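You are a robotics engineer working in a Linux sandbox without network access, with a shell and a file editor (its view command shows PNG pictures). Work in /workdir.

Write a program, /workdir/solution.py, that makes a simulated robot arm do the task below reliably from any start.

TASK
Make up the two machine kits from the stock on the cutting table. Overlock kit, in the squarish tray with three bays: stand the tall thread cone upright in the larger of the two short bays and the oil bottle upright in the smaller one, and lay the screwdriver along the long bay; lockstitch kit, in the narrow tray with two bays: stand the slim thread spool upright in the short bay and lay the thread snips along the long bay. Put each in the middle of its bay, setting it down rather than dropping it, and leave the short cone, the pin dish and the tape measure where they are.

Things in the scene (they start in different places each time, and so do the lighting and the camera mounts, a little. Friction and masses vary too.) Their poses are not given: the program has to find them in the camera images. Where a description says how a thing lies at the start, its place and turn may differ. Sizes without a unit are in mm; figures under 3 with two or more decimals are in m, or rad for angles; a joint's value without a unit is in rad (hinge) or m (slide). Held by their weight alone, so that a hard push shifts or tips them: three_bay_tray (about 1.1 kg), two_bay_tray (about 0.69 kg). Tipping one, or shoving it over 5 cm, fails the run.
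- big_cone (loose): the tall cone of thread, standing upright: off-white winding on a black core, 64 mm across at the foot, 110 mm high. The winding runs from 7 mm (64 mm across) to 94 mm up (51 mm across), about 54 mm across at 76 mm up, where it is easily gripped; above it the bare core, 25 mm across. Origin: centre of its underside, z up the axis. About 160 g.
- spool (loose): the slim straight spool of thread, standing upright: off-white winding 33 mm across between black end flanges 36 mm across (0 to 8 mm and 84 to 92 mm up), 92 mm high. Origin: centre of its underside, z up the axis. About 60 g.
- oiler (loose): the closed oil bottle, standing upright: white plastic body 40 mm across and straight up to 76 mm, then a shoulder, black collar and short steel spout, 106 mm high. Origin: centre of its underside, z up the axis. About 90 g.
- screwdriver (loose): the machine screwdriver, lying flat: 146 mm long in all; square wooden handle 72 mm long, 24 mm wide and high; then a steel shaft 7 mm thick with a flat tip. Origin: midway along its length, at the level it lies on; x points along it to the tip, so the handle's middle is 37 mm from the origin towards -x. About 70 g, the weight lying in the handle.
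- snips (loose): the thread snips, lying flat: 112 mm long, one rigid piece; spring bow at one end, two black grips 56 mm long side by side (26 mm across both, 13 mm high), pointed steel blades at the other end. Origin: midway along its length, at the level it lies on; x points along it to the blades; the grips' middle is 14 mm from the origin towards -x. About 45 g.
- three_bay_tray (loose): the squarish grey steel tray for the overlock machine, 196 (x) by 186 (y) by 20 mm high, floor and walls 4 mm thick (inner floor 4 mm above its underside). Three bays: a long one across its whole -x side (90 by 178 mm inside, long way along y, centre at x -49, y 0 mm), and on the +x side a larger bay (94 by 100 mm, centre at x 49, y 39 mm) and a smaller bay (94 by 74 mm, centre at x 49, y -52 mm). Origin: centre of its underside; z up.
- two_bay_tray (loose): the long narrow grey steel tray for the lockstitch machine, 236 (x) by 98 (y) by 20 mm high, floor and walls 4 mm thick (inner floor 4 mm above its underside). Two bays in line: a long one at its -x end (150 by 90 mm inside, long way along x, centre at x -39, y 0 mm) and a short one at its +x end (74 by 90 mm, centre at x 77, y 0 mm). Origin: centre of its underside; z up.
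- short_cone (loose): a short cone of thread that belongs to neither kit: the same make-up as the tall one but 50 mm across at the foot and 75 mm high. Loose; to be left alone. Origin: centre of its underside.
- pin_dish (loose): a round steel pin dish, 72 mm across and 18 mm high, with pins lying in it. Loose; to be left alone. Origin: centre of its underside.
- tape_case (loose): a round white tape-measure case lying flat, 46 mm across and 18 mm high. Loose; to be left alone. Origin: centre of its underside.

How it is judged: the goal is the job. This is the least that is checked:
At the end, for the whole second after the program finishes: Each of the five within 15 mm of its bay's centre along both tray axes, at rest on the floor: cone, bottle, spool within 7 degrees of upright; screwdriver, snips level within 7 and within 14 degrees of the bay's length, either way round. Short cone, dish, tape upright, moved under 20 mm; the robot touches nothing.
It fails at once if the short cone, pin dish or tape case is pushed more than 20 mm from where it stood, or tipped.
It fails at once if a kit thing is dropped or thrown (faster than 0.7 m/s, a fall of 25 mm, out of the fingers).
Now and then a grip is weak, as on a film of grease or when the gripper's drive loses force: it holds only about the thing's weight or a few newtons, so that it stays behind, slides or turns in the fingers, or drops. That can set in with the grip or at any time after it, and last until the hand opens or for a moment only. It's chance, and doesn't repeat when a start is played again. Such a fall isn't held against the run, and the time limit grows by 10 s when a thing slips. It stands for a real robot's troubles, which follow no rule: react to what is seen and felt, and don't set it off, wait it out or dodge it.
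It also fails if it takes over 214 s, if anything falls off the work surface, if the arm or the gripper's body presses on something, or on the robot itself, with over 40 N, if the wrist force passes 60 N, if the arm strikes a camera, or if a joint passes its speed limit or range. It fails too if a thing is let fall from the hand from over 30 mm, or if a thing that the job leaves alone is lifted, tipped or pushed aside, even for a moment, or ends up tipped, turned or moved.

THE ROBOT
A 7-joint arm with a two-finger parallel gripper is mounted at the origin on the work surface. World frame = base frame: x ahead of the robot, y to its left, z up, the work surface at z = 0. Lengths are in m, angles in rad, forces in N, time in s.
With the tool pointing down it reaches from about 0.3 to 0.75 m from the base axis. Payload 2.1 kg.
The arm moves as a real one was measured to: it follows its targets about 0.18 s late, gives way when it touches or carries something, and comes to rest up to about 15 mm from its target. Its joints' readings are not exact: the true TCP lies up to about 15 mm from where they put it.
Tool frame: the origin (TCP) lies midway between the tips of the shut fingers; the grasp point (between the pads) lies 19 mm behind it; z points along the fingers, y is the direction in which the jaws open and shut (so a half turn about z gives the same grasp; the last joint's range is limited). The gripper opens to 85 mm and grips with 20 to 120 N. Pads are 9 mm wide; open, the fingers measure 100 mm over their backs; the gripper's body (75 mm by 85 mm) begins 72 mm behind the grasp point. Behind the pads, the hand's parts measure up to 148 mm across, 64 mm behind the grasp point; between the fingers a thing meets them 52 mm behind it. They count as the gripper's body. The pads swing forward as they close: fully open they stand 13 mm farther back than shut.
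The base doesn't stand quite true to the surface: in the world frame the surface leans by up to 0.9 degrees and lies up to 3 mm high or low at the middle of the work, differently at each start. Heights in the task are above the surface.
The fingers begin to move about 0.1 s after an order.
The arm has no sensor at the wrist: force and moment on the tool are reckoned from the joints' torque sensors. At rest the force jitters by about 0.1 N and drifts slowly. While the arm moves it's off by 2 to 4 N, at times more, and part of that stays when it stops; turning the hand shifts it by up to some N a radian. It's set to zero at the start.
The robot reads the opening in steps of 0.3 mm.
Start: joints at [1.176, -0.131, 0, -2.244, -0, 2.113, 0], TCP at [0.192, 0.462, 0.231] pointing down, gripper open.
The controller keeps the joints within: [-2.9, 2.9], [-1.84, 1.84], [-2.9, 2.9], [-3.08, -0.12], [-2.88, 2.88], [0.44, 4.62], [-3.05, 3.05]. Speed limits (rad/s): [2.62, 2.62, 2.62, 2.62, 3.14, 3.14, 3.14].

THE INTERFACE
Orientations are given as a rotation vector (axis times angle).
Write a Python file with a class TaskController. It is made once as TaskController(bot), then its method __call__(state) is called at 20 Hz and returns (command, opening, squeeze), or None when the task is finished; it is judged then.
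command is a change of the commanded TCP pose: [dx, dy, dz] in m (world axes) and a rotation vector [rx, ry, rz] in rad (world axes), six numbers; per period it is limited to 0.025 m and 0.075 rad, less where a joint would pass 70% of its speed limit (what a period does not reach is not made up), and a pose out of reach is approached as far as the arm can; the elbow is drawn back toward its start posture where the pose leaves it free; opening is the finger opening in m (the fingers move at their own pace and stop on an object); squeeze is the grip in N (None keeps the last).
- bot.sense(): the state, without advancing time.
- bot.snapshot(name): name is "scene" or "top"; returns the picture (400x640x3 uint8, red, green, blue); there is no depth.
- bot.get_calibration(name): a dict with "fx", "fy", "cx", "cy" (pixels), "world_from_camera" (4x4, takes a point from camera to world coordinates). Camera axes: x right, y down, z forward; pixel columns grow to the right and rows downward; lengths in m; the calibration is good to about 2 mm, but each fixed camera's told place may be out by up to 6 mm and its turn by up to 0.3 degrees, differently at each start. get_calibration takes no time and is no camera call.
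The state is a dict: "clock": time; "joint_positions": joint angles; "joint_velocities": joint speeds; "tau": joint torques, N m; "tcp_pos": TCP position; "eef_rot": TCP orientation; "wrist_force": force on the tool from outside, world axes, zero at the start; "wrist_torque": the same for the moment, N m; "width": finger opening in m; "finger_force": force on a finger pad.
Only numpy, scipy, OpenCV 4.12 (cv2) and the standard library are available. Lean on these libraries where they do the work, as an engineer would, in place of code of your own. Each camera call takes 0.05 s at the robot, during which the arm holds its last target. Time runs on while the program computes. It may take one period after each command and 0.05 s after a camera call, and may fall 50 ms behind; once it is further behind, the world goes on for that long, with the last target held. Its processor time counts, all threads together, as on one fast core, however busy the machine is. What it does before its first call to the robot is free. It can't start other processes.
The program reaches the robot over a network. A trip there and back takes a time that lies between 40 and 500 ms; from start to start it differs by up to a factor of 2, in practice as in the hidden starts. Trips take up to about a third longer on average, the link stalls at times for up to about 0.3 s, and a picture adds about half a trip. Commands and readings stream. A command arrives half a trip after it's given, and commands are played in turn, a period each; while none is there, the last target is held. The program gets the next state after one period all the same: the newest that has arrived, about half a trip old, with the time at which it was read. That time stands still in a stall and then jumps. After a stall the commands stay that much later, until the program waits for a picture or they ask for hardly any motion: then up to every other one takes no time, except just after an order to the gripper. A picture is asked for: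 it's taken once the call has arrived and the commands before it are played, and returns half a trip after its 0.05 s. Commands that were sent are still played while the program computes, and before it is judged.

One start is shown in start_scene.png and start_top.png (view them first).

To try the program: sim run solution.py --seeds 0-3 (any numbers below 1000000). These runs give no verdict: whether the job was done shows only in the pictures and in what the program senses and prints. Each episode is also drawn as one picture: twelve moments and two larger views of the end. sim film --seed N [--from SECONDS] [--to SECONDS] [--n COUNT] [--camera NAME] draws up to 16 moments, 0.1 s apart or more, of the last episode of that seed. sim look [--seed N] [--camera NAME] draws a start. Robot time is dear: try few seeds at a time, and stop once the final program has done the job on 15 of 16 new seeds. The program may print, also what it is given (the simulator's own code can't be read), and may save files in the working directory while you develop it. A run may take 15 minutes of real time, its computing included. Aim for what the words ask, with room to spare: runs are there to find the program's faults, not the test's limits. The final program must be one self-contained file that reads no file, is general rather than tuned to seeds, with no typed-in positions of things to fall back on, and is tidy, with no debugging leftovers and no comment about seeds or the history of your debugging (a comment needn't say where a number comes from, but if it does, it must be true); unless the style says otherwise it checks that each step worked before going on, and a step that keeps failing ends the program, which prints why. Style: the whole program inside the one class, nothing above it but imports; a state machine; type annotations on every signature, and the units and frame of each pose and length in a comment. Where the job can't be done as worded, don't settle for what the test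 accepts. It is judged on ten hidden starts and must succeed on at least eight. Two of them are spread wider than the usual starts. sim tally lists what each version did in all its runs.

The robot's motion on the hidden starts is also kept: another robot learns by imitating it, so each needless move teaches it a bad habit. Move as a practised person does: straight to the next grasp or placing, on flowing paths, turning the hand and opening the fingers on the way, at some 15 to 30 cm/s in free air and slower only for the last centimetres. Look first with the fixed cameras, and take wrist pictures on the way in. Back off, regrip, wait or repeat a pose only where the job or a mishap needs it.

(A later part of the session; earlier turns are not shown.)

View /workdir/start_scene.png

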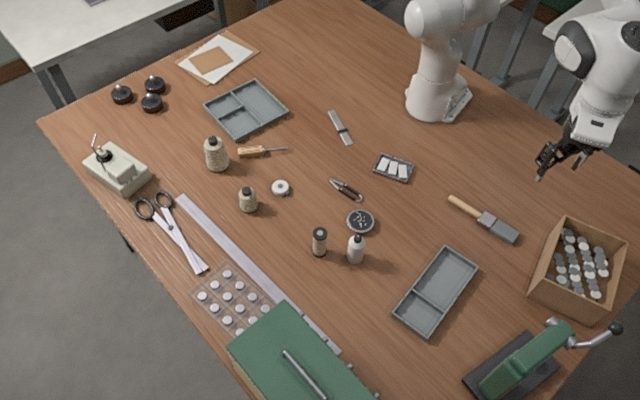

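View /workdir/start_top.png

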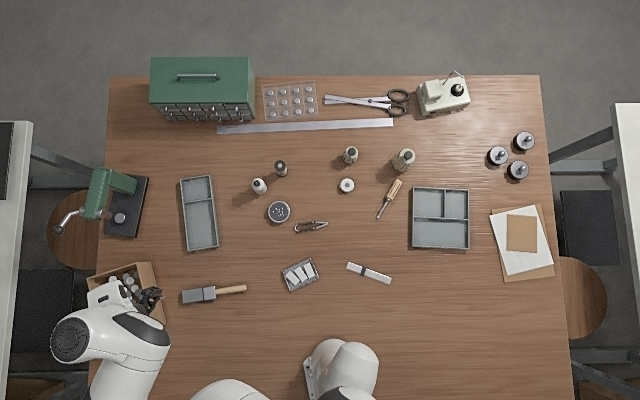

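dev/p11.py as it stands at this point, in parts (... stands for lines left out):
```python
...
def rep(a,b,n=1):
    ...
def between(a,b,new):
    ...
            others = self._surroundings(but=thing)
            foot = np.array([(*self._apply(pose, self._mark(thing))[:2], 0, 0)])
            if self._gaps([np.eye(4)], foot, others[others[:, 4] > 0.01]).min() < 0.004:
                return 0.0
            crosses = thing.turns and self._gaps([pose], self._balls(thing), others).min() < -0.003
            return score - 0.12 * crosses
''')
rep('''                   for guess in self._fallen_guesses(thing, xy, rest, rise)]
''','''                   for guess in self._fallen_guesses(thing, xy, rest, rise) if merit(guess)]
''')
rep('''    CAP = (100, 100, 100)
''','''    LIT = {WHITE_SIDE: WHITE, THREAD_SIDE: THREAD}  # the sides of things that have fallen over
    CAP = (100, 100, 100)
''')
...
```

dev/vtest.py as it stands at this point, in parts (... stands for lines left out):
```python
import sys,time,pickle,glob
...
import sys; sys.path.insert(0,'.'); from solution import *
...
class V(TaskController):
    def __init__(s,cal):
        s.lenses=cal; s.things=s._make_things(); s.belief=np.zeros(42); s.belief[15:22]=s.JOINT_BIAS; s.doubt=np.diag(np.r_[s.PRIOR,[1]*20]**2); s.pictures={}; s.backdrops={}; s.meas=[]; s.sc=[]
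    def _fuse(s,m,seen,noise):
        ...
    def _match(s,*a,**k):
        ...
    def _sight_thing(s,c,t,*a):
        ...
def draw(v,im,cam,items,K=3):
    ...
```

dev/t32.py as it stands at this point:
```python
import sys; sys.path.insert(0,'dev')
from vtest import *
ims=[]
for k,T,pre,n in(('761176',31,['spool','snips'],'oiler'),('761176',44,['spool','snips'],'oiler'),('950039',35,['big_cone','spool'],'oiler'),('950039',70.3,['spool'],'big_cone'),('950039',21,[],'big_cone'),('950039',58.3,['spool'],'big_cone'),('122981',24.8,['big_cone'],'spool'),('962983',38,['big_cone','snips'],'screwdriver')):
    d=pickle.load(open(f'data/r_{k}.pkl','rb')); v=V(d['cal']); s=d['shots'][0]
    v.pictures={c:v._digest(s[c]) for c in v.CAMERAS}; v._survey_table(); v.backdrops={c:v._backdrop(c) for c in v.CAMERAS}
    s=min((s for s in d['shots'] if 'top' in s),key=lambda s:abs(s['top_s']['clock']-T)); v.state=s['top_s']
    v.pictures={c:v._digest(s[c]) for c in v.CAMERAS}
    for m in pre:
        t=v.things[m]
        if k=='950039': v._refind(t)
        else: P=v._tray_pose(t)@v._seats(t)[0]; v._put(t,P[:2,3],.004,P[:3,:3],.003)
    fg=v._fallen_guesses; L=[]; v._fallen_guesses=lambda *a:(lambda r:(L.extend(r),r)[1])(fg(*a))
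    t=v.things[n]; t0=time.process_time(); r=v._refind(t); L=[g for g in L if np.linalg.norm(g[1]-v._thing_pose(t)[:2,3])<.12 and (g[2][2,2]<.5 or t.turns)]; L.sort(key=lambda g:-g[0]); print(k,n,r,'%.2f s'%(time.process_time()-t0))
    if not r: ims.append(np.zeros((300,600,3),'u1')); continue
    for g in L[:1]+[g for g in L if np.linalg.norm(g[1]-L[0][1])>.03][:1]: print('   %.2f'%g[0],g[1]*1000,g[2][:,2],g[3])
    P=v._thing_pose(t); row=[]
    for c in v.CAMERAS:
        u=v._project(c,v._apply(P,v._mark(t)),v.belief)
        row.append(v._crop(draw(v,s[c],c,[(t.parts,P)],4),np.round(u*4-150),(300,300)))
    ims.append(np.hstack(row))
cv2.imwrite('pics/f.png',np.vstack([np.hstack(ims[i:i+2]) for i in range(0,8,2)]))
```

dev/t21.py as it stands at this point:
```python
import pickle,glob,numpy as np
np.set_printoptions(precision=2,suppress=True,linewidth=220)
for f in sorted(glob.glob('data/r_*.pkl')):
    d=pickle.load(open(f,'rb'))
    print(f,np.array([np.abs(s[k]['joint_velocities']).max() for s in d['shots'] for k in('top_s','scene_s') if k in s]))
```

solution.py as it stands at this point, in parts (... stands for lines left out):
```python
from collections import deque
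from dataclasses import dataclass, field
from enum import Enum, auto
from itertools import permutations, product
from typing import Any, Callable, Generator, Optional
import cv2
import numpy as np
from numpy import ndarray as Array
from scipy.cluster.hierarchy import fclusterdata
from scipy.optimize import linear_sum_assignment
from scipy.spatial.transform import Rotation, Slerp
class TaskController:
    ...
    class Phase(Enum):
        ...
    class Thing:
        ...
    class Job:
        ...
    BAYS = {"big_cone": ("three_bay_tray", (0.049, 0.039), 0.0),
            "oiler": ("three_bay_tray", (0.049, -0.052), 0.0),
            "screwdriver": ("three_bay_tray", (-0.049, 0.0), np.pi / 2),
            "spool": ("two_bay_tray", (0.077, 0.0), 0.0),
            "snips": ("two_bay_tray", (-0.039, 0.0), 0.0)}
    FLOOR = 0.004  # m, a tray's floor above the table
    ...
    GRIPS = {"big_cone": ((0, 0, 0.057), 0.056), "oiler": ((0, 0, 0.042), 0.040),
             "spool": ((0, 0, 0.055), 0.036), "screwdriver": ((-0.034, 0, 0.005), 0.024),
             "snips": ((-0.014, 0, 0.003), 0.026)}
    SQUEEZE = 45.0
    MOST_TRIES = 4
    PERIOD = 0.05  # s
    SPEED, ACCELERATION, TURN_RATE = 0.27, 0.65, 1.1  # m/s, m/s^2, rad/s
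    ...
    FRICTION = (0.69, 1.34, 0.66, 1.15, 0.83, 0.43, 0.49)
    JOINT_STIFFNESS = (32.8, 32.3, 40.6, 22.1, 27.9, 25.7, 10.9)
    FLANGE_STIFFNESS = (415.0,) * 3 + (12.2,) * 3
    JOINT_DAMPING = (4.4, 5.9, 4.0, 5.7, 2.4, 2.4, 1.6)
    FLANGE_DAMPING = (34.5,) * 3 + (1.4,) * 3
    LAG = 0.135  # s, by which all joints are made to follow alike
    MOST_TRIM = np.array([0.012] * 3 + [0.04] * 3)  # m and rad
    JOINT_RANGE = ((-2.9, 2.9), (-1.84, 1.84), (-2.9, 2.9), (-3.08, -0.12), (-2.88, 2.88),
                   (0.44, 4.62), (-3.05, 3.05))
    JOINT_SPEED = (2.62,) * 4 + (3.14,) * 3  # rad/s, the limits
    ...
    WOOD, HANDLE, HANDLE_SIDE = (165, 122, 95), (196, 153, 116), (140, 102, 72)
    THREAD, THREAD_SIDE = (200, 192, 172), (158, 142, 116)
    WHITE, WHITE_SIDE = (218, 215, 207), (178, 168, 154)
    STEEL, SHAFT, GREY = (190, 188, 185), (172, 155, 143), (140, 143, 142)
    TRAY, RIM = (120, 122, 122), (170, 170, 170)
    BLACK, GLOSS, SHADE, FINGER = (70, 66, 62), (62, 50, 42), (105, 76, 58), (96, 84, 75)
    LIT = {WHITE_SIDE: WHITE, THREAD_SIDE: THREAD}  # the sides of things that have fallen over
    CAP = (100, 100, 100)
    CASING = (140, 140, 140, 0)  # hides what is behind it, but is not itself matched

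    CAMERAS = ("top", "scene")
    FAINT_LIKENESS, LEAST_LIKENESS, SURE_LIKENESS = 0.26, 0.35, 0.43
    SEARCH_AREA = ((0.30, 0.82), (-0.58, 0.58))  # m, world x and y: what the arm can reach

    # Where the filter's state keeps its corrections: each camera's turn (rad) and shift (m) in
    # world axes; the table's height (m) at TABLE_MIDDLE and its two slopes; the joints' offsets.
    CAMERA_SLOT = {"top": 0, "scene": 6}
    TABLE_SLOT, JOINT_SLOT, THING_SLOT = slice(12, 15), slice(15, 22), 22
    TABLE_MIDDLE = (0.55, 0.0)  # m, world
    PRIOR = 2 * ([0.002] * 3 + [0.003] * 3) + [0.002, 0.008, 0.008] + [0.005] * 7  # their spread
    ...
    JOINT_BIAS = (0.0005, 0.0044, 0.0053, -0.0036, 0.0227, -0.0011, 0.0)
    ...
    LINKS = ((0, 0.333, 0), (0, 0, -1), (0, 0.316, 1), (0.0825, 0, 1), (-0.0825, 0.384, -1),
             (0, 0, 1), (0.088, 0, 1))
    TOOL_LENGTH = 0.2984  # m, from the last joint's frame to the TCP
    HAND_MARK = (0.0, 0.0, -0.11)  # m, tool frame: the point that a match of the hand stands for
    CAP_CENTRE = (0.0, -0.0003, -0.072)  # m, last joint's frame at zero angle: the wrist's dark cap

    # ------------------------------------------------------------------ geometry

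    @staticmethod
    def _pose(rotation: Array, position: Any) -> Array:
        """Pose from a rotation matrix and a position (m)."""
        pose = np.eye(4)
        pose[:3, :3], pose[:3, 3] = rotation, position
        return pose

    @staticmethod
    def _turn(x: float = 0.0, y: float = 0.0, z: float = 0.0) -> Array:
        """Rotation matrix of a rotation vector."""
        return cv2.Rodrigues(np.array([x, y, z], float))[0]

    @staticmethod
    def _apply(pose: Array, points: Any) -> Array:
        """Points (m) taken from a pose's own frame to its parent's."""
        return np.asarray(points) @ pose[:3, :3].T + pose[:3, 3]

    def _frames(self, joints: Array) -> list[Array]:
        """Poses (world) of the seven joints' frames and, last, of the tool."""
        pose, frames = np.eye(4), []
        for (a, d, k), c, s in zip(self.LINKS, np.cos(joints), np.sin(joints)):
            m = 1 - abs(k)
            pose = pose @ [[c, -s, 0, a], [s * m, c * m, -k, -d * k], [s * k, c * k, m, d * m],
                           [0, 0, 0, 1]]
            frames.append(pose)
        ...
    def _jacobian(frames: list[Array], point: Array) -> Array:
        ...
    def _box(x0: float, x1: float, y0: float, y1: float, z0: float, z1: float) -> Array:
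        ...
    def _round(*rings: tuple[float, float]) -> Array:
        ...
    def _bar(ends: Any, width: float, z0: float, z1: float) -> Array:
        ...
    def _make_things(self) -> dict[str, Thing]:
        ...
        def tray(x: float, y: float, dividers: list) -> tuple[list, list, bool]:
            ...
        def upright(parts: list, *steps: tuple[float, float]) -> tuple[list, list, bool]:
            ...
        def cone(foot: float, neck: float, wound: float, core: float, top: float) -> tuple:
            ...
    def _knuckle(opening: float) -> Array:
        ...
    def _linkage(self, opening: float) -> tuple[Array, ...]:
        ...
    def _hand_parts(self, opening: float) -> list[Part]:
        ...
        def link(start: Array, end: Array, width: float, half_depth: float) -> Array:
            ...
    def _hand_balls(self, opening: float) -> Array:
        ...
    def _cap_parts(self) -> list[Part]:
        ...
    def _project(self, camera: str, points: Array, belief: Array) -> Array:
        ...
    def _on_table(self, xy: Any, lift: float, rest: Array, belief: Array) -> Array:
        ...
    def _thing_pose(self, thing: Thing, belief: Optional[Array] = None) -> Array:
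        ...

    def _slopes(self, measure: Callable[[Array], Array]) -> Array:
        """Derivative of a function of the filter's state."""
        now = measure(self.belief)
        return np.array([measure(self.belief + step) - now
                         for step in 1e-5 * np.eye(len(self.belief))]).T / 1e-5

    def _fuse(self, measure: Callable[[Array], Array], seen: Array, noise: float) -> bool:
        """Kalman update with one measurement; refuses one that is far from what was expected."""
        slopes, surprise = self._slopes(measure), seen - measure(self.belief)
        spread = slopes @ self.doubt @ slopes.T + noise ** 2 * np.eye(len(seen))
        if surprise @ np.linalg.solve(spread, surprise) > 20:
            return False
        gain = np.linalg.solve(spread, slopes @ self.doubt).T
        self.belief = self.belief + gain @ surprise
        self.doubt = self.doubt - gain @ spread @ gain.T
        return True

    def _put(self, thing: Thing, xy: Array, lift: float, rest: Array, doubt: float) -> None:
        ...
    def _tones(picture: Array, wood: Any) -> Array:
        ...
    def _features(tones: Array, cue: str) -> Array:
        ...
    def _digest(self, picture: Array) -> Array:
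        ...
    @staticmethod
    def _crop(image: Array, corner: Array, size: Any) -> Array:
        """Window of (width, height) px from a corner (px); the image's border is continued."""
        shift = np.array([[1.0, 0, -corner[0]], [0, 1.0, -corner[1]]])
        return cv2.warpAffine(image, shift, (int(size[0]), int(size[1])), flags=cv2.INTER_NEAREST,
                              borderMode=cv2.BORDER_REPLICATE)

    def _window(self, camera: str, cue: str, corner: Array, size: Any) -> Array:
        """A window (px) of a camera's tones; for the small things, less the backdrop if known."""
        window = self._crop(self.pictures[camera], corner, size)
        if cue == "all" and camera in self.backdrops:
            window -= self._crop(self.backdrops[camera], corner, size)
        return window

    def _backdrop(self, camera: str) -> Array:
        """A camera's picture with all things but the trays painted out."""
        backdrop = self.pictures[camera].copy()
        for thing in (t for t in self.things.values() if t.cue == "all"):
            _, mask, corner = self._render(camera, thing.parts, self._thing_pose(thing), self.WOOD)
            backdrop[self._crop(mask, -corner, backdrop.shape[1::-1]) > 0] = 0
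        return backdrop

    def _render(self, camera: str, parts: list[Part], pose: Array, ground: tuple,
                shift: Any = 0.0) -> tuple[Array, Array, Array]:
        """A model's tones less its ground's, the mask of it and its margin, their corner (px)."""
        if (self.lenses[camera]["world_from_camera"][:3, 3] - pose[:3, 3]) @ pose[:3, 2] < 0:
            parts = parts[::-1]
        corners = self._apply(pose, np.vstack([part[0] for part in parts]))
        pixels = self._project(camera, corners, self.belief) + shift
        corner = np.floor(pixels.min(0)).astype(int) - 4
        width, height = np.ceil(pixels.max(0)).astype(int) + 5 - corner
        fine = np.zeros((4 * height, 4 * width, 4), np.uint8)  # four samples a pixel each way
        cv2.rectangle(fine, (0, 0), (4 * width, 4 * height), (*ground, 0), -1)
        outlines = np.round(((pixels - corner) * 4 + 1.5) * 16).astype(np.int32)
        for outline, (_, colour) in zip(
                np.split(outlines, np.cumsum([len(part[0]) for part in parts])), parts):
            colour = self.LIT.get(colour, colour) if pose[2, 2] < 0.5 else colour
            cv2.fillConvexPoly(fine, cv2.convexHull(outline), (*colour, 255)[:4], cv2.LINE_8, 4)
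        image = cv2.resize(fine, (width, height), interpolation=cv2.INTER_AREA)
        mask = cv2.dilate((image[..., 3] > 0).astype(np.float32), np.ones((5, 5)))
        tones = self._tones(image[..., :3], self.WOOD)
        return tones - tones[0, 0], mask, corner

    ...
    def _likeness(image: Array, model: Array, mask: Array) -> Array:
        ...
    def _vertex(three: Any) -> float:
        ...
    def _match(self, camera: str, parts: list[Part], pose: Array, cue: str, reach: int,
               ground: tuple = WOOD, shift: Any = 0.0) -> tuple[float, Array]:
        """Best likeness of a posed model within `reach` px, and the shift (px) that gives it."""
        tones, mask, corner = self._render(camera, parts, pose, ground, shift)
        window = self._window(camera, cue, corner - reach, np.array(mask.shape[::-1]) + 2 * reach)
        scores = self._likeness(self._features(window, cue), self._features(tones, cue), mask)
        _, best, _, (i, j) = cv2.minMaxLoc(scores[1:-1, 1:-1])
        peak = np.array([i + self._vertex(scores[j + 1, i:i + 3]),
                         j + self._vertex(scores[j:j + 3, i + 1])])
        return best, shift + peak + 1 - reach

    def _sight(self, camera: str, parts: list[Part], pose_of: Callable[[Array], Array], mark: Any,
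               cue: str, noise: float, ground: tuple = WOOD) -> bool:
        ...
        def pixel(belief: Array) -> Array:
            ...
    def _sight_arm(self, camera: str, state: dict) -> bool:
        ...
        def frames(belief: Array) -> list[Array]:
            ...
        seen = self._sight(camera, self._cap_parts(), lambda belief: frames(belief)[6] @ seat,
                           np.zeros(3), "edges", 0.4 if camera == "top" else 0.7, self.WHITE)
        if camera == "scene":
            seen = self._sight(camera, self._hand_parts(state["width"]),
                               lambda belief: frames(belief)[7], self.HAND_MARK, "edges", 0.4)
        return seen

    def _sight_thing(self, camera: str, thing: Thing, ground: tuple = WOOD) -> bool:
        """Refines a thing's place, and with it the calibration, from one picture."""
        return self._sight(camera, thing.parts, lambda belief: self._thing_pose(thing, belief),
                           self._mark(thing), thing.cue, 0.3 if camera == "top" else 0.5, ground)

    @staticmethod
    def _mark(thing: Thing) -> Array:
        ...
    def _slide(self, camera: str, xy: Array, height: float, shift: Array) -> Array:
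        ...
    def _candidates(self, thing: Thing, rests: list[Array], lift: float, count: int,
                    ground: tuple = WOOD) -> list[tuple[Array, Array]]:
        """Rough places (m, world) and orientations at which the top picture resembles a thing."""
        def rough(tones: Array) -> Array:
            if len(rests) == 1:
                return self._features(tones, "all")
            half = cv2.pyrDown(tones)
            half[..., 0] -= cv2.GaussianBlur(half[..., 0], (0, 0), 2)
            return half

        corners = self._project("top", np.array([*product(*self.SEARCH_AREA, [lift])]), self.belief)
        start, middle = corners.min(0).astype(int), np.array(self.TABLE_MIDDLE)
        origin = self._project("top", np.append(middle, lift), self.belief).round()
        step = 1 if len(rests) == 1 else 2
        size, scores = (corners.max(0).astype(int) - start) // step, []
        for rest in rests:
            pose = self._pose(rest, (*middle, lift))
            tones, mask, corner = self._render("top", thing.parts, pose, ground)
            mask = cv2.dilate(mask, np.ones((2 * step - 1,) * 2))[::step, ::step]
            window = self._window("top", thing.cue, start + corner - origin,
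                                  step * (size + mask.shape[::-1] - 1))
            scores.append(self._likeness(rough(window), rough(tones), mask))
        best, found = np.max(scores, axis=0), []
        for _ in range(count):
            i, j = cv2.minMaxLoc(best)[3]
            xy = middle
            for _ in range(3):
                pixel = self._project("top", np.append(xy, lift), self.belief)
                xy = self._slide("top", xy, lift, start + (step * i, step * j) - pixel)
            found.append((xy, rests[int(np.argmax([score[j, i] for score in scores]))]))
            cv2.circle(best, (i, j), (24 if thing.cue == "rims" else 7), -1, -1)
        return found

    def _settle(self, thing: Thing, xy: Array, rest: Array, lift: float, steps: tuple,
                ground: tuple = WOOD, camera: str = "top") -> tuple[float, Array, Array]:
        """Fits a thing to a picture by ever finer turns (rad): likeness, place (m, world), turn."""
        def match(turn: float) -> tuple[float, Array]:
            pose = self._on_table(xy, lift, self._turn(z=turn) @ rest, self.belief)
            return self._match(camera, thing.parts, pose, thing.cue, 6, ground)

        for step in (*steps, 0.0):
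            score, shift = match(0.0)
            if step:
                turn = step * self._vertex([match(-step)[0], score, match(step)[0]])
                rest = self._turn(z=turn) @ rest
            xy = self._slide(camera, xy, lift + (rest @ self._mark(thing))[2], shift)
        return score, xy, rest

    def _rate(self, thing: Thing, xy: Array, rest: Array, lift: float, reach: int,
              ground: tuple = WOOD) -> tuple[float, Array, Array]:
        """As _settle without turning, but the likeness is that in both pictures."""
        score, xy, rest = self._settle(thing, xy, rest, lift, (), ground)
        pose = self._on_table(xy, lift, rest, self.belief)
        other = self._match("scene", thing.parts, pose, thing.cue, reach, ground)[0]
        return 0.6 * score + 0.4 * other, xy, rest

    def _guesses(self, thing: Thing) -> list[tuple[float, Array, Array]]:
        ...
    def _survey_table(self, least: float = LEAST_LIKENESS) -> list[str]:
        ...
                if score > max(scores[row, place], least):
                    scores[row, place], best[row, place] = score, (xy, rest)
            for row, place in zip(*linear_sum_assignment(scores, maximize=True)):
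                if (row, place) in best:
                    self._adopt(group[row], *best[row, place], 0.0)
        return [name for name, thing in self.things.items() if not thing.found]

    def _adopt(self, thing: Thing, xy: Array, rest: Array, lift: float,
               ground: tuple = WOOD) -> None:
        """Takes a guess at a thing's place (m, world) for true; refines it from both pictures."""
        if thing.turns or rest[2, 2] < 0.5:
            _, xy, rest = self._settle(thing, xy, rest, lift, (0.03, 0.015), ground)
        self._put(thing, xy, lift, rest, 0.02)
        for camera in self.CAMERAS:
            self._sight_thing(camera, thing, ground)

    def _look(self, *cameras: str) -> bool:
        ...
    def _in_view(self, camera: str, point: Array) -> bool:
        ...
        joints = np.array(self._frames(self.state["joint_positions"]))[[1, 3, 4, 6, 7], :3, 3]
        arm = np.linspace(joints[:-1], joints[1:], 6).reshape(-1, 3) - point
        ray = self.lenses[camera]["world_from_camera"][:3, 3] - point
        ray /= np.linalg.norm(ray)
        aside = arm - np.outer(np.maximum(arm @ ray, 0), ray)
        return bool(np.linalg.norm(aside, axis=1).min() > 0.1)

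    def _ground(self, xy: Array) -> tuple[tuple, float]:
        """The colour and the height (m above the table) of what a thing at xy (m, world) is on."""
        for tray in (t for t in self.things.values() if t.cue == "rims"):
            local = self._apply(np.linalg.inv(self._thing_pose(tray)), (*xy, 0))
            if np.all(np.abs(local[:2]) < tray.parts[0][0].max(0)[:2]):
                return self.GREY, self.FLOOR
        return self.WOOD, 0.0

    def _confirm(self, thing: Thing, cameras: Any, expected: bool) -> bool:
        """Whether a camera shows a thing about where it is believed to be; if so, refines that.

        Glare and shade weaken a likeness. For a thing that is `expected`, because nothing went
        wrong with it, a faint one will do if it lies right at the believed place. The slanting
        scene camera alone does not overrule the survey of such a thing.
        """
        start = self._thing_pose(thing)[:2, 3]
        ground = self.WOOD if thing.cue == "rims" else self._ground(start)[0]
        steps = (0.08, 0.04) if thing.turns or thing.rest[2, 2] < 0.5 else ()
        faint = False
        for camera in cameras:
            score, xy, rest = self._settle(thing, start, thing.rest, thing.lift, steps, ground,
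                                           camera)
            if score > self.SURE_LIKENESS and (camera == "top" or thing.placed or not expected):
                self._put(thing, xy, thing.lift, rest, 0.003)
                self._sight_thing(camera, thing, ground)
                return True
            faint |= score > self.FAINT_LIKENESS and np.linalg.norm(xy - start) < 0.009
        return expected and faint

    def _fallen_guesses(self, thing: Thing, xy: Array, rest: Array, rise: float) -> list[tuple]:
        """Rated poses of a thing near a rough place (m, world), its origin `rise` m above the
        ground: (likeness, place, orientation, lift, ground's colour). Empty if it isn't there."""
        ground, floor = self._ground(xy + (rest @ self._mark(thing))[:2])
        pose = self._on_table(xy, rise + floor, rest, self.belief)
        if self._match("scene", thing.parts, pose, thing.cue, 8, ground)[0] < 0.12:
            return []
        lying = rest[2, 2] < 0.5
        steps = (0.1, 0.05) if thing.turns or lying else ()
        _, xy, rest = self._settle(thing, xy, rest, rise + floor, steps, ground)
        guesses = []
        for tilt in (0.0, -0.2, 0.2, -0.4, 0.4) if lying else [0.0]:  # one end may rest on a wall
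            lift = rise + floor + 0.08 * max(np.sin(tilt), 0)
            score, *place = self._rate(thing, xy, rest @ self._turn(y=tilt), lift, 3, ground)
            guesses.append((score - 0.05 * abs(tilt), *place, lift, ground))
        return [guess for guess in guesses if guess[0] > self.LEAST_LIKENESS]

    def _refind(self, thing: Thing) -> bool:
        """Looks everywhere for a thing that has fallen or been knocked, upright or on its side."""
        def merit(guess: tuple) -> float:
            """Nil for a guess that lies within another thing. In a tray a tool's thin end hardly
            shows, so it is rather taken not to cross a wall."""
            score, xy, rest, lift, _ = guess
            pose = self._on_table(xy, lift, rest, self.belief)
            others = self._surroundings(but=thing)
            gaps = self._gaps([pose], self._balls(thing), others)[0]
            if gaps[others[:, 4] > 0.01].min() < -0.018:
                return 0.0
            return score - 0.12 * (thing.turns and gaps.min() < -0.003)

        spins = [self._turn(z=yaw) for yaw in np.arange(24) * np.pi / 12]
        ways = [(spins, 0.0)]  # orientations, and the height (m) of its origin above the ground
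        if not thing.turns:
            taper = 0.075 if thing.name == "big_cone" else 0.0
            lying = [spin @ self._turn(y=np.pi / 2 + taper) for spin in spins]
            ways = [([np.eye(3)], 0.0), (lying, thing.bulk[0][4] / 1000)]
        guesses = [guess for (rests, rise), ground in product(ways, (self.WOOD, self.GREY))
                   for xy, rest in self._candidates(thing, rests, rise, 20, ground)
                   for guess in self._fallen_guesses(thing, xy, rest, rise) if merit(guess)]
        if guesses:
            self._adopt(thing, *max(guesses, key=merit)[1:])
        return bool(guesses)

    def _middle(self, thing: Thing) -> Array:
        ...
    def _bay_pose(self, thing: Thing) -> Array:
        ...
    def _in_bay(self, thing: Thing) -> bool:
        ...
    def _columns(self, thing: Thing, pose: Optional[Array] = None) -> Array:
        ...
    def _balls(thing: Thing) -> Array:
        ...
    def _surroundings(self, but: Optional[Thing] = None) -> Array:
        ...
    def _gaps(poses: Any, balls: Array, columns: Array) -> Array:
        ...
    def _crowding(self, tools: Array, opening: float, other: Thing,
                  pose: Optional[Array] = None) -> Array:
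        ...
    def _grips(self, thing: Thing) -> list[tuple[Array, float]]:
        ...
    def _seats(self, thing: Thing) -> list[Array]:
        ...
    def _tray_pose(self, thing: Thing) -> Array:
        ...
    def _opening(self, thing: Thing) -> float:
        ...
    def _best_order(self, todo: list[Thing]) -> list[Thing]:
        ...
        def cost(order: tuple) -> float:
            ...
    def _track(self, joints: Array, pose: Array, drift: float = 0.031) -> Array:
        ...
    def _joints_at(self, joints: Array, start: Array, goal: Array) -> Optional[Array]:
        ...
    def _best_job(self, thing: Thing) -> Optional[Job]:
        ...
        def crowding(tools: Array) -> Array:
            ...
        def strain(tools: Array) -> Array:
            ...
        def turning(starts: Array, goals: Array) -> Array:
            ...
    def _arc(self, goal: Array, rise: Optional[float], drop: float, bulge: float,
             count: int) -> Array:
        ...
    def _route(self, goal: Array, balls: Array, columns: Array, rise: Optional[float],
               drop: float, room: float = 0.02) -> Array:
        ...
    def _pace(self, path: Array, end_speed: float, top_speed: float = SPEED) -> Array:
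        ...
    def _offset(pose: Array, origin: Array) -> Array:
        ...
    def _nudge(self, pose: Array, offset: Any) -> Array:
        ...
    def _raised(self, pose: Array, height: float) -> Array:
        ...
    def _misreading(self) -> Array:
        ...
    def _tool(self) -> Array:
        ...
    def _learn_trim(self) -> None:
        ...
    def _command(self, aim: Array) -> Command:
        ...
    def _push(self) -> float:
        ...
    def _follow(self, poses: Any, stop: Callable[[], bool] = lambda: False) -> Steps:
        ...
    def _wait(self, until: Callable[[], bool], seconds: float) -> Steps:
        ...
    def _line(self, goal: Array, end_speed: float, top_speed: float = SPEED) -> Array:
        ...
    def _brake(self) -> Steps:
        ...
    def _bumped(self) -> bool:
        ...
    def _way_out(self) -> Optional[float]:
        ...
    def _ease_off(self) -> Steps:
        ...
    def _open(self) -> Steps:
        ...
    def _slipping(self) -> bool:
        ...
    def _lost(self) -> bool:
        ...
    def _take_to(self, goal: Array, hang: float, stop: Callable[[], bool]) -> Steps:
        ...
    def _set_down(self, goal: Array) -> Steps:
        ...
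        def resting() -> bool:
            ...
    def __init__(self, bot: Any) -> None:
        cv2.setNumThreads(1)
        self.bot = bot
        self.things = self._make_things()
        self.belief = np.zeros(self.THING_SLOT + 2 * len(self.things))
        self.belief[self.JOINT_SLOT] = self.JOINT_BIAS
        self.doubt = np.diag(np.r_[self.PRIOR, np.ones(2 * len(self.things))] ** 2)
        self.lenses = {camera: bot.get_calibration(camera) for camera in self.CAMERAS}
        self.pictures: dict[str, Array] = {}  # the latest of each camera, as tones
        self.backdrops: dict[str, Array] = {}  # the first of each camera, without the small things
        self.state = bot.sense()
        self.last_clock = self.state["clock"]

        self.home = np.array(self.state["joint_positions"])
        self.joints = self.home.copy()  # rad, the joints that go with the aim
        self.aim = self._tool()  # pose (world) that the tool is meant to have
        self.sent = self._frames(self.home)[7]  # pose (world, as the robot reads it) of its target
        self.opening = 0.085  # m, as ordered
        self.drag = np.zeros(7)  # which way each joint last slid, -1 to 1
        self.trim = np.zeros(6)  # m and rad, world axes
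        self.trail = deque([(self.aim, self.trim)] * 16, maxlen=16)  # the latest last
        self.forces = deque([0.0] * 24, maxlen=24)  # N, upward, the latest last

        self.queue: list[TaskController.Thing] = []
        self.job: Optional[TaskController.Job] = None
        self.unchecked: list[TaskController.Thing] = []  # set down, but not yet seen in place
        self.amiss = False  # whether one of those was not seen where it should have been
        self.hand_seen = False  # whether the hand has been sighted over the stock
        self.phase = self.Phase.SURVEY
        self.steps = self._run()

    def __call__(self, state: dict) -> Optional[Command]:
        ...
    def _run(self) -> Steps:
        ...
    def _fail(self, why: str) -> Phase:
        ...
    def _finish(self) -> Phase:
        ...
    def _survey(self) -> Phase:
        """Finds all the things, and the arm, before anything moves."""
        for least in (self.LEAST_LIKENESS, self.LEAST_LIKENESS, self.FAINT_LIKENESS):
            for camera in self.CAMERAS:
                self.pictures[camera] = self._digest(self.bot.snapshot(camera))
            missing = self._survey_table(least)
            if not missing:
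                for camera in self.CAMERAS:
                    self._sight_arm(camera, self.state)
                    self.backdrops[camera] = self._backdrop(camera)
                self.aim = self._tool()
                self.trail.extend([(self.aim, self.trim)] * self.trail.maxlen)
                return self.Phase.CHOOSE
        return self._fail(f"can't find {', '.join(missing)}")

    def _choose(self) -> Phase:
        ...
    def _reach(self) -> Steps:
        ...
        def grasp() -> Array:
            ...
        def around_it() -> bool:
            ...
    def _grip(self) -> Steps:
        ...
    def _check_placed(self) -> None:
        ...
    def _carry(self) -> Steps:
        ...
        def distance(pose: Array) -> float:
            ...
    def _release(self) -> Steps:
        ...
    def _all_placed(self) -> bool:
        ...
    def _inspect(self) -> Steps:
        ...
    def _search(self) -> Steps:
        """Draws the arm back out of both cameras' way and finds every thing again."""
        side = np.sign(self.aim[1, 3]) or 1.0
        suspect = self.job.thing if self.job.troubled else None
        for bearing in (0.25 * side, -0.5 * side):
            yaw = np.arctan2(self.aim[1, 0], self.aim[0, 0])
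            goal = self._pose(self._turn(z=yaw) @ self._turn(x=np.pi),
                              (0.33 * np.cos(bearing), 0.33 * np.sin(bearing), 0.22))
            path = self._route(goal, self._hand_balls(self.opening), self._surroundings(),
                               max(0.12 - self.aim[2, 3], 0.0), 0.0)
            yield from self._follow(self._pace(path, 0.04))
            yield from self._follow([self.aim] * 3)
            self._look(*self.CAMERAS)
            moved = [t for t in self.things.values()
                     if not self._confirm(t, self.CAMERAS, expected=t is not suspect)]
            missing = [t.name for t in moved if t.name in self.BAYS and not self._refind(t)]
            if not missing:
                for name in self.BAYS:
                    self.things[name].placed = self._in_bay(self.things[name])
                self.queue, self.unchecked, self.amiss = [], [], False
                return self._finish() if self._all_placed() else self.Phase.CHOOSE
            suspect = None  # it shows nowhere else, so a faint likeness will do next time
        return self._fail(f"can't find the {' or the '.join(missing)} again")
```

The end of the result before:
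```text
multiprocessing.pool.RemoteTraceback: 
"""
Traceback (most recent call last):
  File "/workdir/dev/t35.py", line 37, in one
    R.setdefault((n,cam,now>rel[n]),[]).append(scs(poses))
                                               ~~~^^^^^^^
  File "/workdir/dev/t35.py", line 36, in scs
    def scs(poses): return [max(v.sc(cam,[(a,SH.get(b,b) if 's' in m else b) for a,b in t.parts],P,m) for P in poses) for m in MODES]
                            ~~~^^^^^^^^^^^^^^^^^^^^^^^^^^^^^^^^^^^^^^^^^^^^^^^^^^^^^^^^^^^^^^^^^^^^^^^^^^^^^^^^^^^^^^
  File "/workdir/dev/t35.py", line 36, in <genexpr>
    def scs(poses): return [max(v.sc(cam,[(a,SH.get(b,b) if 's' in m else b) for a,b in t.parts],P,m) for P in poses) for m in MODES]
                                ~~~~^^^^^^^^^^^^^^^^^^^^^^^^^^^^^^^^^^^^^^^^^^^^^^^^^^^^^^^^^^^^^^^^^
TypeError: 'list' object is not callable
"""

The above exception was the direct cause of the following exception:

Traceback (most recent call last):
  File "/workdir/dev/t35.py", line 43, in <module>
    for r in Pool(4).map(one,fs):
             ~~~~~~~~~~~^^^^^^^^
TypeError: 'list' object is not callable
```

```bash
cd /workdir && export OPENBLAS_NUM_THREADS=1 && sed -i 's/def sc(s/def score(s/; s/v\.sc(cam/v.score(cam/' dev/t35.py && python3 dev/t35.py
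```

```text
['A', 'B', 'C', 'D', 'As', 'Bs', 'Cs', 'Ds']
('big_cone', 'scene', 'off35')    44 max [0.27 0.27 0.37 0.33 0.27 0.25 0.37 0.33] p90 [0.22 0.22 0.29 0.25 0.2  0.22 0.29 0.25]
('big_cone', 'scene', False)      64 max [0.14 0.23 0.2  0.17 0.16 0.22 0.21 0.17] p90 [0.11 0.17 0.14 0.12 0.13 0.15 0.16 0.13]
('big_cone', 'scene', True)       62 min [0.45 0.51 0.59 0.57 0.42 0.46 0.56 0.53] p10 [0.47 0.52 0.64 0.59 0.45 0.5  0.6  0.57]
('big_cone', 'top', 'off35')      36 max [0.22 0.24 0.32 0.23 0.25 0.26 0.34 0.26] p90 [0.19 0.2  0.24 0.19 0.2  0.22 0.24 0.21]
('big_cone', 'top', False)        53 max [0.14 0.26 0.19 0.22 0.15 0.22 0.18 0.23] p90 [0.1  0.19 0.13 0.22 0.1  0.17 0.13 0.22]
('big_cone', 'top', True)         40 min [0.52 0.48 0.53 0.53 0.5  0.45 0.5  0.51] p10 [0.55 0.53 0.56 0.57 0.54 0.51 0.54 0.56]
('oiler', 'scene', 'off35')       40 max [0.19 0.19 0.4  0.31 0.19 0.18 0.41 0.29] p90 [0.14 0.13 0.3  0.2  0.12 0.14 0.29 0.22]
('oiler', 'scene', False)         66 max [0.2  0.15 0.23 0.19 0.24 0.15 0.25 0.2 ] p90 [0.13 0.13 0.17 0.15 0.16 0.14 0.18 0.16]
('oiler', 'scene', True)          60 min [0.16 0.18 0.52 0.44 0.22 0.26 0.48 0.44] p10 [0.23 0.24 0.56 0.46 0.26 0.31 0.52 0.47]
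('oiler', 'top', 'off35')         28 max [0.26 0.26 0.29 0.32 0.22 0.23 0.29 0.31] p90 [0.18 0.18 0.25 0.27 0.18 0.17 0.26 0.27]
('oiler', 'top', False)           54 max [0.2  0.24 0.21 0.26 0.2  0.22 0.22 0.27] p90 [0.15 0.22 0.18 0.25 0.15 0.2  0.17 0.25]
('oiler', 'top', True)            36 min [0.2  0.22 0.29 0.29 0.26 0.28 0.38 0.37] p10 [0.43 0.43 0.51 0.49 0.43 0.42 0.46 0.5 ]
('screwdriver', 'scene', False)   83 max [0.22 0.14 0.28 0.26 0.22 0.14 0.28 0.26] p90 [0.09 0.12 0.1  0.2  0.09 0.12 0.1  0.2 ]
('screwdriver', 'scene', True)    37 min [0.42 0.4  0.42 0.44 0.42 0.4  0.42 0.44] p10 [0.45 0.42 0.46 0.48 0.45 0.42 0.46 0.48]
('screwdriver', 'top', False)     63 max [0.11 0.14 0.11 0.17 0.11 0.14 0.11 0.17] p90 [0.08 0.12 0.07 0.15 0.08 0.12 0.07 0.15]
('screwdriver', 'top', True)      25 min [0.47 0.47 0.42 0.44 0.47 0.47 0.42 0.44] p10 [0.49 0.49 0.43 0.44 0.49 0.49 0.43 0.44]
('snips', 'scene', False)         70 max [0.18 0.08 0.16 0.29 0.18 0.08 0.16 0.29] p90 [0.09 0.07 0.08 0.27 0.09 0.07 0.08 0.27]
('snips', 'scene', True)          61 min [0.39 0.35 0.41 0.46 0.39 0.35 0.41 0.46] p10 [0.56 0.55 0.55 0.55 0.56 0.55 0.55 0.55]
('snips', 'top', False)           54 max [0.15 0.09 0.16 0.14 0.15 0.09 0.16 0.14] p90 [0.13 0.01 0.13 0.13 0.13 0.01 0.13 0.13]
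('snips', 'top', True)            39 min [0.22 0.2  0.22 0.25 0.22 0.2  0.22 0.25] p10 [0.49 0.47 0.48 0.48 0.49 0.47 0.48 0.48]
('spool', 'scene', 'off35')       56 max [0.37 0.28 0.38 0.34 0.39 0.29 0.4  0.35] p90 [0.18 0.18 0.27 0.22 0.19 0.19 0.28 0.24]
('spool', 'scene', False)         68 max [0.16 0.16 0.2  0.16 0.18 0.16 0.22 0.16] p90 [0.11 0.12 0.14 0.12 0.12 0.12 0.14 0.12]
('spool', 'scene', True)          77 min [0.47 0.5  0.62 0.58 0.47 0.5  0.6  0.58] p10 [0.53 0.52 0.64 0.64 0.51 0.52 0.65 0.62]
('spool', 'top', 'off35')         52 max [0.39 0.28 0.35 0.36 0.43 0.3  0.37 0.37] p90 [0.26 0.22 0.29 0.27 0.28 0.24 0.3  0.29]
('spool', 'top', False)           51 max [0.2  0.14 0.2  0.19 0.21 0.14 0.21 0.2 ] p90 [0.16 0.11 0.16 0.17 0.16 0.11 0.15 0.18]
('spool', 'top', True)            46 min [0.24 0.17 0.29 0.29 0.26 0.18 0.3  0.3 ] p10 [0.54 0.46 0.58 0.53 0.54 0.45 0.56 0.51]
```

```bash
cd /workdir && export OPENBLAS_NUM_THREADS=1 && cp solution.py dev/sol_v13.py && cat > dev/p14.py <<'E'
s=open('solution.py').read()
def rep(a,b,n=1):
    global s
    assert s.count(a)==n,(s.count(a),a); s=s.replace(a,b)
def between(a,b,new):
    global s
    i=s.index(a); j=s.index(b,i); s=s[:i]+new+s[j:]
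between('    def _window(','    def _render(','''    @staticmethod
    def _margin(cover: Array, pixels: int = 2) -> Array:
        """Mask of what a model covers and of a margin (px) around it."""
        return cv2.dilate((cover > 0).astype(np.float32), np.ones((2 * pixels + 1,) * 2))

    def _paint_out(self, thing: Thing) -> None:
        """Replaces a thing by the backdrop in both pictures."""
        for camera, picture in self.pictures.items():
            _, cover, corner = self._render(camera, thing.parts, self._thing_pose(thing), self.WOOD)
            where = self._crop(self._margin(cover), -corner, picture.shape[1::-1]) > 0
            picture[where] = self.backdrops[camera][where]

''')
rep('''"""A model's tones less its ground's, the mask of it and its margin, their corner (px)."""''',
    '''"""A model's tones less a plain ground's, its cover (0 to 1), and their corner (px)."""''')
rep('''        mask = cv2.dilate((image[..., 3] > 0).astype(np.float32), np.ones((5, 5)))
''','')
rep("return tones - tones[0, 0], mask, corner","return tones - tones[0, 0], image[..., 3] / np.float32(255), corner")
between('''        tones, mask, corner = self._render(camera, parts, pose, ground, shift)''','''        _, best, _, (i, j)''','''        tones, cover, corner = self._render(camera, parts, pose, ground, shift)
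        frame = corner - reach, np.array(cover.shape[::-1]) + 2 * reach
        window = self._crop(self.pictures[camera], *frame)
        if cue == "all":  # compare what the model would change in the backdrop with what has
            behind = self._crop(self.backdrops[camera], *frame)
            window -= behind
            tones -= cover[..., None] * behind[reach:-reach, reach:-reach]
        scores = self._likeness(self._features(window, cue), self._features(tones, cue),
                                self._margin(cover))
''')
rep("def _sight_thing(self, camera: str, thing: Thing, ground: tuple = WOOD) -> bool:","def _sight_thing(self, camera: str, thing: Thing) -> bool:")
rep('0.3 if camera == "top" else 0.5, ground)','0.3 if camera == "top" else 0.5)')
between('''        for rest in rests:
            pose = self._pose(rest, (*middle, lift))''','''        best, found = np.max''','''        change = self.pictures["top"] - self.backdrops["top"]
        for rest in rests:
            pose = self._pose(rest, (*middle, lift))
            tones, cover, corner = self._render("top", thing.parts, pose, ground)
            mask = self._margin(cover, step + 1)[::step, ::step]
            window = self._crop(change, start + corner - origin,
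                                step * (size + mask.shape[::-1] - 1))
            scores.append(self._likeness(rough(window), rough(tones), mask))
''')
rep('''                ground: tuple = WOOD, camera: str = "top") ->''','''                camera: str = "top") ->''')
rep("thing.cue, 6, ground)","thing.cue, 6)")
rep('''    def _rate(self, thing: Thing, xy: Array, rest: Array, lift: float, reach: int,
              ground: tuple = WOOD) -> tuple''','''    def _rate(self, thing: Thing, xy: Array, rest: Array, lift: float,
              reach: int) -> tuple''')
rep("rest, lift, (), ground)","rest, lift, ())")
rep("thing.cue, reach, ground)[0]","thing.cue, reach)[0]")
rep('''    def _adopt(self, thing: Thing, xy: Array, rest: Array, lift: float,
               ground: tuple = WOOD) -> None:''','''    def _adopt(self, thing: Thing, xy: Array, rest: Array, lift: float) -> None:''')
rep("(0.03, 0.015), ground)","(0.03, 0.015))")
rep("self._sight_thing(camera, thing, ground)","self._sight_thing(camera, thing)",2)
between('    def _ground(','    def _confirm(','''    def _floor(self, xy: Array) -> float:
        """The height (m above the table) of what a thing at xy (m, world) rests on."""
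        for tray in (t for t in self.things.values() if t.cue == "rims"):
            local = self._apply(np.linalg.inv(self._thing_pose(tray)), (*xy, 0))
            if np.all(np.abs(local[:2]) < tray.parts[0][0].max(0)[:2]):
                return self.FLOOR
        return 0.0

''')
rep('''        ground = self.WOOD if thing.cue == "rims" else self._ground(start)[0]
''','')
rep('''thing.lift, steps, ground,
                                           camera)''','''thing.lift, steps, camera)''')
between('    def _fallen_guesses(','        spins = ','''    def _fallen_guesses(self, thing: Thing, xy: Array, rest: Array,
                        rise: float) -> list[tuple[float, Array, Array, float]]:
        """Rated poses of a thing near a rough place (m, world), its origin `rise` m above what it
        rests on: likeness, place, orientation and lift (m). Empty if it isn't there."""
        rise += self._floor(xy + (rest @ self._mark(thing))[:2])
        pose = self._on_table(xy, rise, rest, self.belief)
        if self._match("scene", thing.parts, pose, thing.cue, 8)[0] < 0.15:
            return []
        lying = rest[2, 2] < 0.5
        _, xy, rest = self._settle(thing, xy, rest, rise, (0.1, 0.05) * int(thing.turns or lying))
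        guesses = []
        for tilt in (0.0, -0.2, 0.2, -0.4, 0.4) if lying else [0.0]:  # one end may rest on a wall
            lift = rise + 0.08 * max(np.sin(tilt), 0)
            score, *place = self._rate(thing, xy, rest @ self._turn(y=tilt), lift, 3)
            guesses.append((score - 0.05 * abs(tilt), *place, lift))
        return [guess for guess in guesses if guess[0] > self.LEAST_LIKENESS]

    def _refind(self, thing: Thing) -> bool:
        """Looks everywhere for a thing that has fallen or been knocked, upright or on its side."""
        def merit(guess: tuple) -> float:
            """In a tray a tool's thin end hardly shows, so it is taken not to cross a wall."""
            score, xy, rest, lift = guess
            pose = self._on_table(xy, lift, rest, self.belief)
            gap = self._gaps([pose], self._balls(thing), self._surroundings(but=thing)).min()
            return score - 0.12 * (thing.turns and gap < -0.003)

''')
rep(" rest, rise) if merit(guess)]"," rest, rise)]")
rep('''            self._adopt(thing, *max(guesses, key=merit)[1:])
''','''            self._adopt(thing, *max(guesses, key=merit)[1:])
            self._paint_out(thing)
''')
rep('''        self.backdrops: dict[str, Array] = {}  # the first of each camera, without the small things
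''','''        # Each camera's first picture without the small things; until the survey is done, bare wood.
        self.backdrops = {camera: np.zeros((400, 640, 3), np.float32) for camera in self.CAMERAS}
''')
rep('''                    self.backdrops[camera] = self._backdrop(camera)
                self.aim = self._tool()
''','''                for thing in (t for t in self.things.values() if t.cue == "all"):
                    self._paint_out(thing)
                self.backdrops, self.aim = dict(self.pictures), self._tool()
''')
rep('''            missing = [t.name for t in moved''','''            for thing in (t for t in self.things.values() if t.cue == "all" and t not in moved):
                self._paint_out(thing)
            missing = [t.name for t in moved''')
rep("SURE_LIKENESS = 0.26, 0.35","SURE_LIKENESS = 0.29, 0.35")
open('solution.py','w').write(s)
v=open('dev/vtest.py').read()
v=v.replace("s.backdrops={};","s.backdrops={c:np.zeros((400,640,3),'f4') for c in s.CAMERAS};").replace("    def _fuse(","""    def start(s,shot):
        s.pictures={c:s._digest(shot[c]) for c in s.CAMERAS}; s._survey_table()
        for t in s.things.values():
            if t.cue=='all': s._paint_out(t)
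        s.backdrops=dict(s.pictures)
    def _fuse(""",1)
open('dev/vtest.py','w').write(v)
t=open('dev/t32.py').read()
t=t.replace("v.pictures={c:v._digest(s[c]) for c in v.CAMERAS}; v._survey_table(); v.backdrops={c:v._backdrop(c) for c in v.CAMERAS}","v.start(s)")
t=t.replace("    fg=v._fallen","    for o in v.things.values():\n        if o.cue=='all' and o.name!=n: v._paint_out(o)\n    fg=v._fallen").replace("L=[g for g in L if np.linalg.norm(g[1]-v._thing_pose(t)[:2,3])<.12 and (g[2][2,2]<.5 or t.turns)]; ","")
t=t.replace("('962983',38,['big_cone','snips'],'screwdriver'))","('962983',38,['big_cone','snips','oiler'],'screwdriver'),('203444',60,['big_cone','snips','spool','screwdriver'],'oiler'),('122981',57,['big_cone','oiler','spool'],'snips'))").replace("range(0,8,2)","range(0,10,2)")
open('dev/t32.py','w').write(t)
E
python3 dev/p14.py; awk 'length>100{print FILENAME":"NR": "length": "$0}' solution.py; grep -n "ground" solution.py; python3 dev/t32.py
cat > dev/t36.py <<'E'
import sys; sys.path.insert(0,'dev')
from vtest import *
from multiprocessing import Pool
def one(f):
    R={}; d=pickle.load(open(f,'rb')); v=V(d['cal']); v.start(d['shots'][0])
    s=d['shots'][-1]; v.pictures={c:v._digest(s[c]) for c in v.CAMERAS}; v.state=s['top_s']; b,D=v.belief.copy(),v.doubt.copy()
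    for n in v.BAYS:
        t=v.things[n]; t.placed=True
        poses=[v._tray_pose(t)@S for S in v._seats(t)[:2 if t.turns else 1]]
        P=max(poses,key=lambda p:max(v._match(c,t.parts,p,'all',4)[0] for c in v.CAMERAS))
        for c in v.CAMERAS:
            if not v._in_view(c,v._apply(P,v._mark(t))): continue
            out=[]
            for dx in((0,0),(.012,0),(-.012,0),(0,.012),(0,-.012)):
                v.belief,v.doubt=b.copy(),D.copy(); v._put(t,P[:2,3]+dx,.004,P[:3,:3],.005); ok=v._confirm(t,[c],False)
                out.append((ok,*(v._thing_pose(t)[:2,3]-P[:2,3])*1000))
            out=np.array(out); good=out[1:][out[1:,0]>0]
            R.setdefault((n,c),[]).append((out[0,0],out[1:,0].mean(),*out[0,1:],np.abs(good[:,1:]-out[0,1:]).max() if len(good) else 0))
    return R
fs=[f for f in sorted(glob.glob('data/r_*.pkl')) if f[7:-4] not in('122981','950039','761176')]
R={}
for r in Pool(4).map(one,fs):
    for k,a in r.items(): R.setdefault(k,[]).extend(a)
for k in sorted(R): a=np.array(R[k]); print(k,len(a),'sure',a[:,:2].mean(0),'mean off',a[:,2:4].mean(0),'max',np.abs(a[:,2:4]).max(),'start dependence',np.median(a[:,4]).round(1),a[:,4].max().round(1))
E
python3 dev/t36.py
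```

View /workdir/pics/f.png

```text
398:    def _render(self, camera: str, parts: list[Part], pose: Array, ground: tuple,
400:        """A model's tones less a plain ground's, its cover (0 to 1), and their corner (px)."""
408:        cv2.rectangle(fine, (0, 0), (4 * width, 4 * height), (*ground, 0), -1)
434:               ground: tuple = WOOD, shift: Any = 0.0) -> tuple[float, Array]:
436:        tones, cover, corner = self._render(camera, parts, pose, ground, shift)
451:               cue: str, noise: float, ground: tuple = WOOD) -> bool:
460:        _, shift = self._match(camera, parts, pose, cue, 12, ground)
461:        score, shift = self._match(camera, parts, pose, cue, 2, ground, shift)
498:                    ground: tuple = WOOD) -> list[tuple[Array, Array]]:
515:            tones, cover, corner = self._render("top", thing.parts, pose, ground)
671:        ways = [(spins, 0.0)]  # orientations, and the height (m) of its origin above the ground
676:        guesses = [guess for (rests, rise), ground in product(ways, (self.WOOD, self.GREY))
677:                   for xy, rest in self._candidates(thing, rests, rise, 20, ground)
761176 oiler True 1.04 s
   0.61 [ 501.29 -148.43] [-0.64  0.74  0.2 ] 0.02
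   0.57 [449.07 -87.12] [ 0.65 -0.76  0.  ] 0.02
761176 oiler True 0.80 s
   0.47 [ 472.38 -372.  ] [0. 0. 1.] 0.004
950039 oiler True 0.95 s
   0.62 [ 607.28 -256.21] [-0.89 -0.45  0.  ] 0.024
   0.55 [ 533.7 -294.8] [0.83 0.51 0.2 ] 0.024
950039 big_cone True 1.34 s
   0.70 [ 451.81 -304.86] [-0.03  0.99  0.12] 0.036000000000000004
   0.52 [ 469.25 -213.83] [-0.33 -0.94  0.12] 0.036000000000000004
950039 big_cone True 1.54 s
   0.76 [ 569.75 -191.03] [-0.98  0.19 -0.07] 0.032
   0.70 [ 467.04 -174.13] [ 0.99 -0.15 -0.07] 0.032
950039 big_cone True 1.14 s
   0.55 [ 423.79 -189.97] [ 0.87  0.48 -0.07] 0.032
   0.52 [ 510.41 -138.86] [-0.89 -0.44  0.12] 0.032
122981 spool True 1.44 s
   0.73 [ 612.21 -226.12] [ 0.12 -0.99  0.  ] 0.018
   0.68 [ 623.46 -317.63] [-0.12  0.99  0.  ] 0.018
962983 screwdriver True 0.46 s
   0.56 [522.61 210.55] [0. 0. 1.] 0.0
203444 oiler True 0.87 s
   0.48 [430.78 318.86] [-1.   -0.02  0.  ] 0.024
   0.36 [365.39 292.12] [-0.01  1.    0.  ] 0.024
122981 snips True 0.58 s
   0.37 [ 602.98 -417.42] [0. 0. 1.] 0.0
('big_cone', 'scene') 12 sure [1. 1.] mean off [0.72 1.01] max 5.193194913905019 start dependence 1.2 3.8
('big_cone', 'top') 10 sure [1. 1.] mean off [1.41 2.25] max 5.97988407084038 start dependence 0.6 1.1
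('oiler', 'scene') 11 sure [1.  0.7] mean off [0.31 0.36] max 4.136329978235875 start dependence 2.2 9.4
('oiler', 'top') 8 sure [1.   0.91] mean off [0.34 1.14] max 3.514979012726127 start dependence 0.3 1.3
('screwdriver', 'scene') 9 sure [1. 1.] mean off [0.78 2.91] max 6.7446511678893595 start dependence 2.0 8.3
('screwdriver', 'top') 6 sure [1. 1.] mean off [1.11 1.52] max 6.9997362394551015 start dependence 1.1 7.8
('snips', 'scene') 12 sure [1. 1.] mean off [0.53 1.34] max 5.6805029959983155 start dependence 0.2 0.9
('snips', 'top') 11 sure [1. 1.] mean off [1.47 1.07] max 4.80995206335616 start dependence 0.1 0.5
('spool', 'scene') 14 sure [1.   0.98] mean off [ 2.28 -0.31] max 9.977964864736677 start dependence 1.0 2.6
('spool', 'top') 12 sure [1. 1.] mean off [ 1.27 -0.83] max 7.3428891678162245 start dependence 0.2 2.3
```

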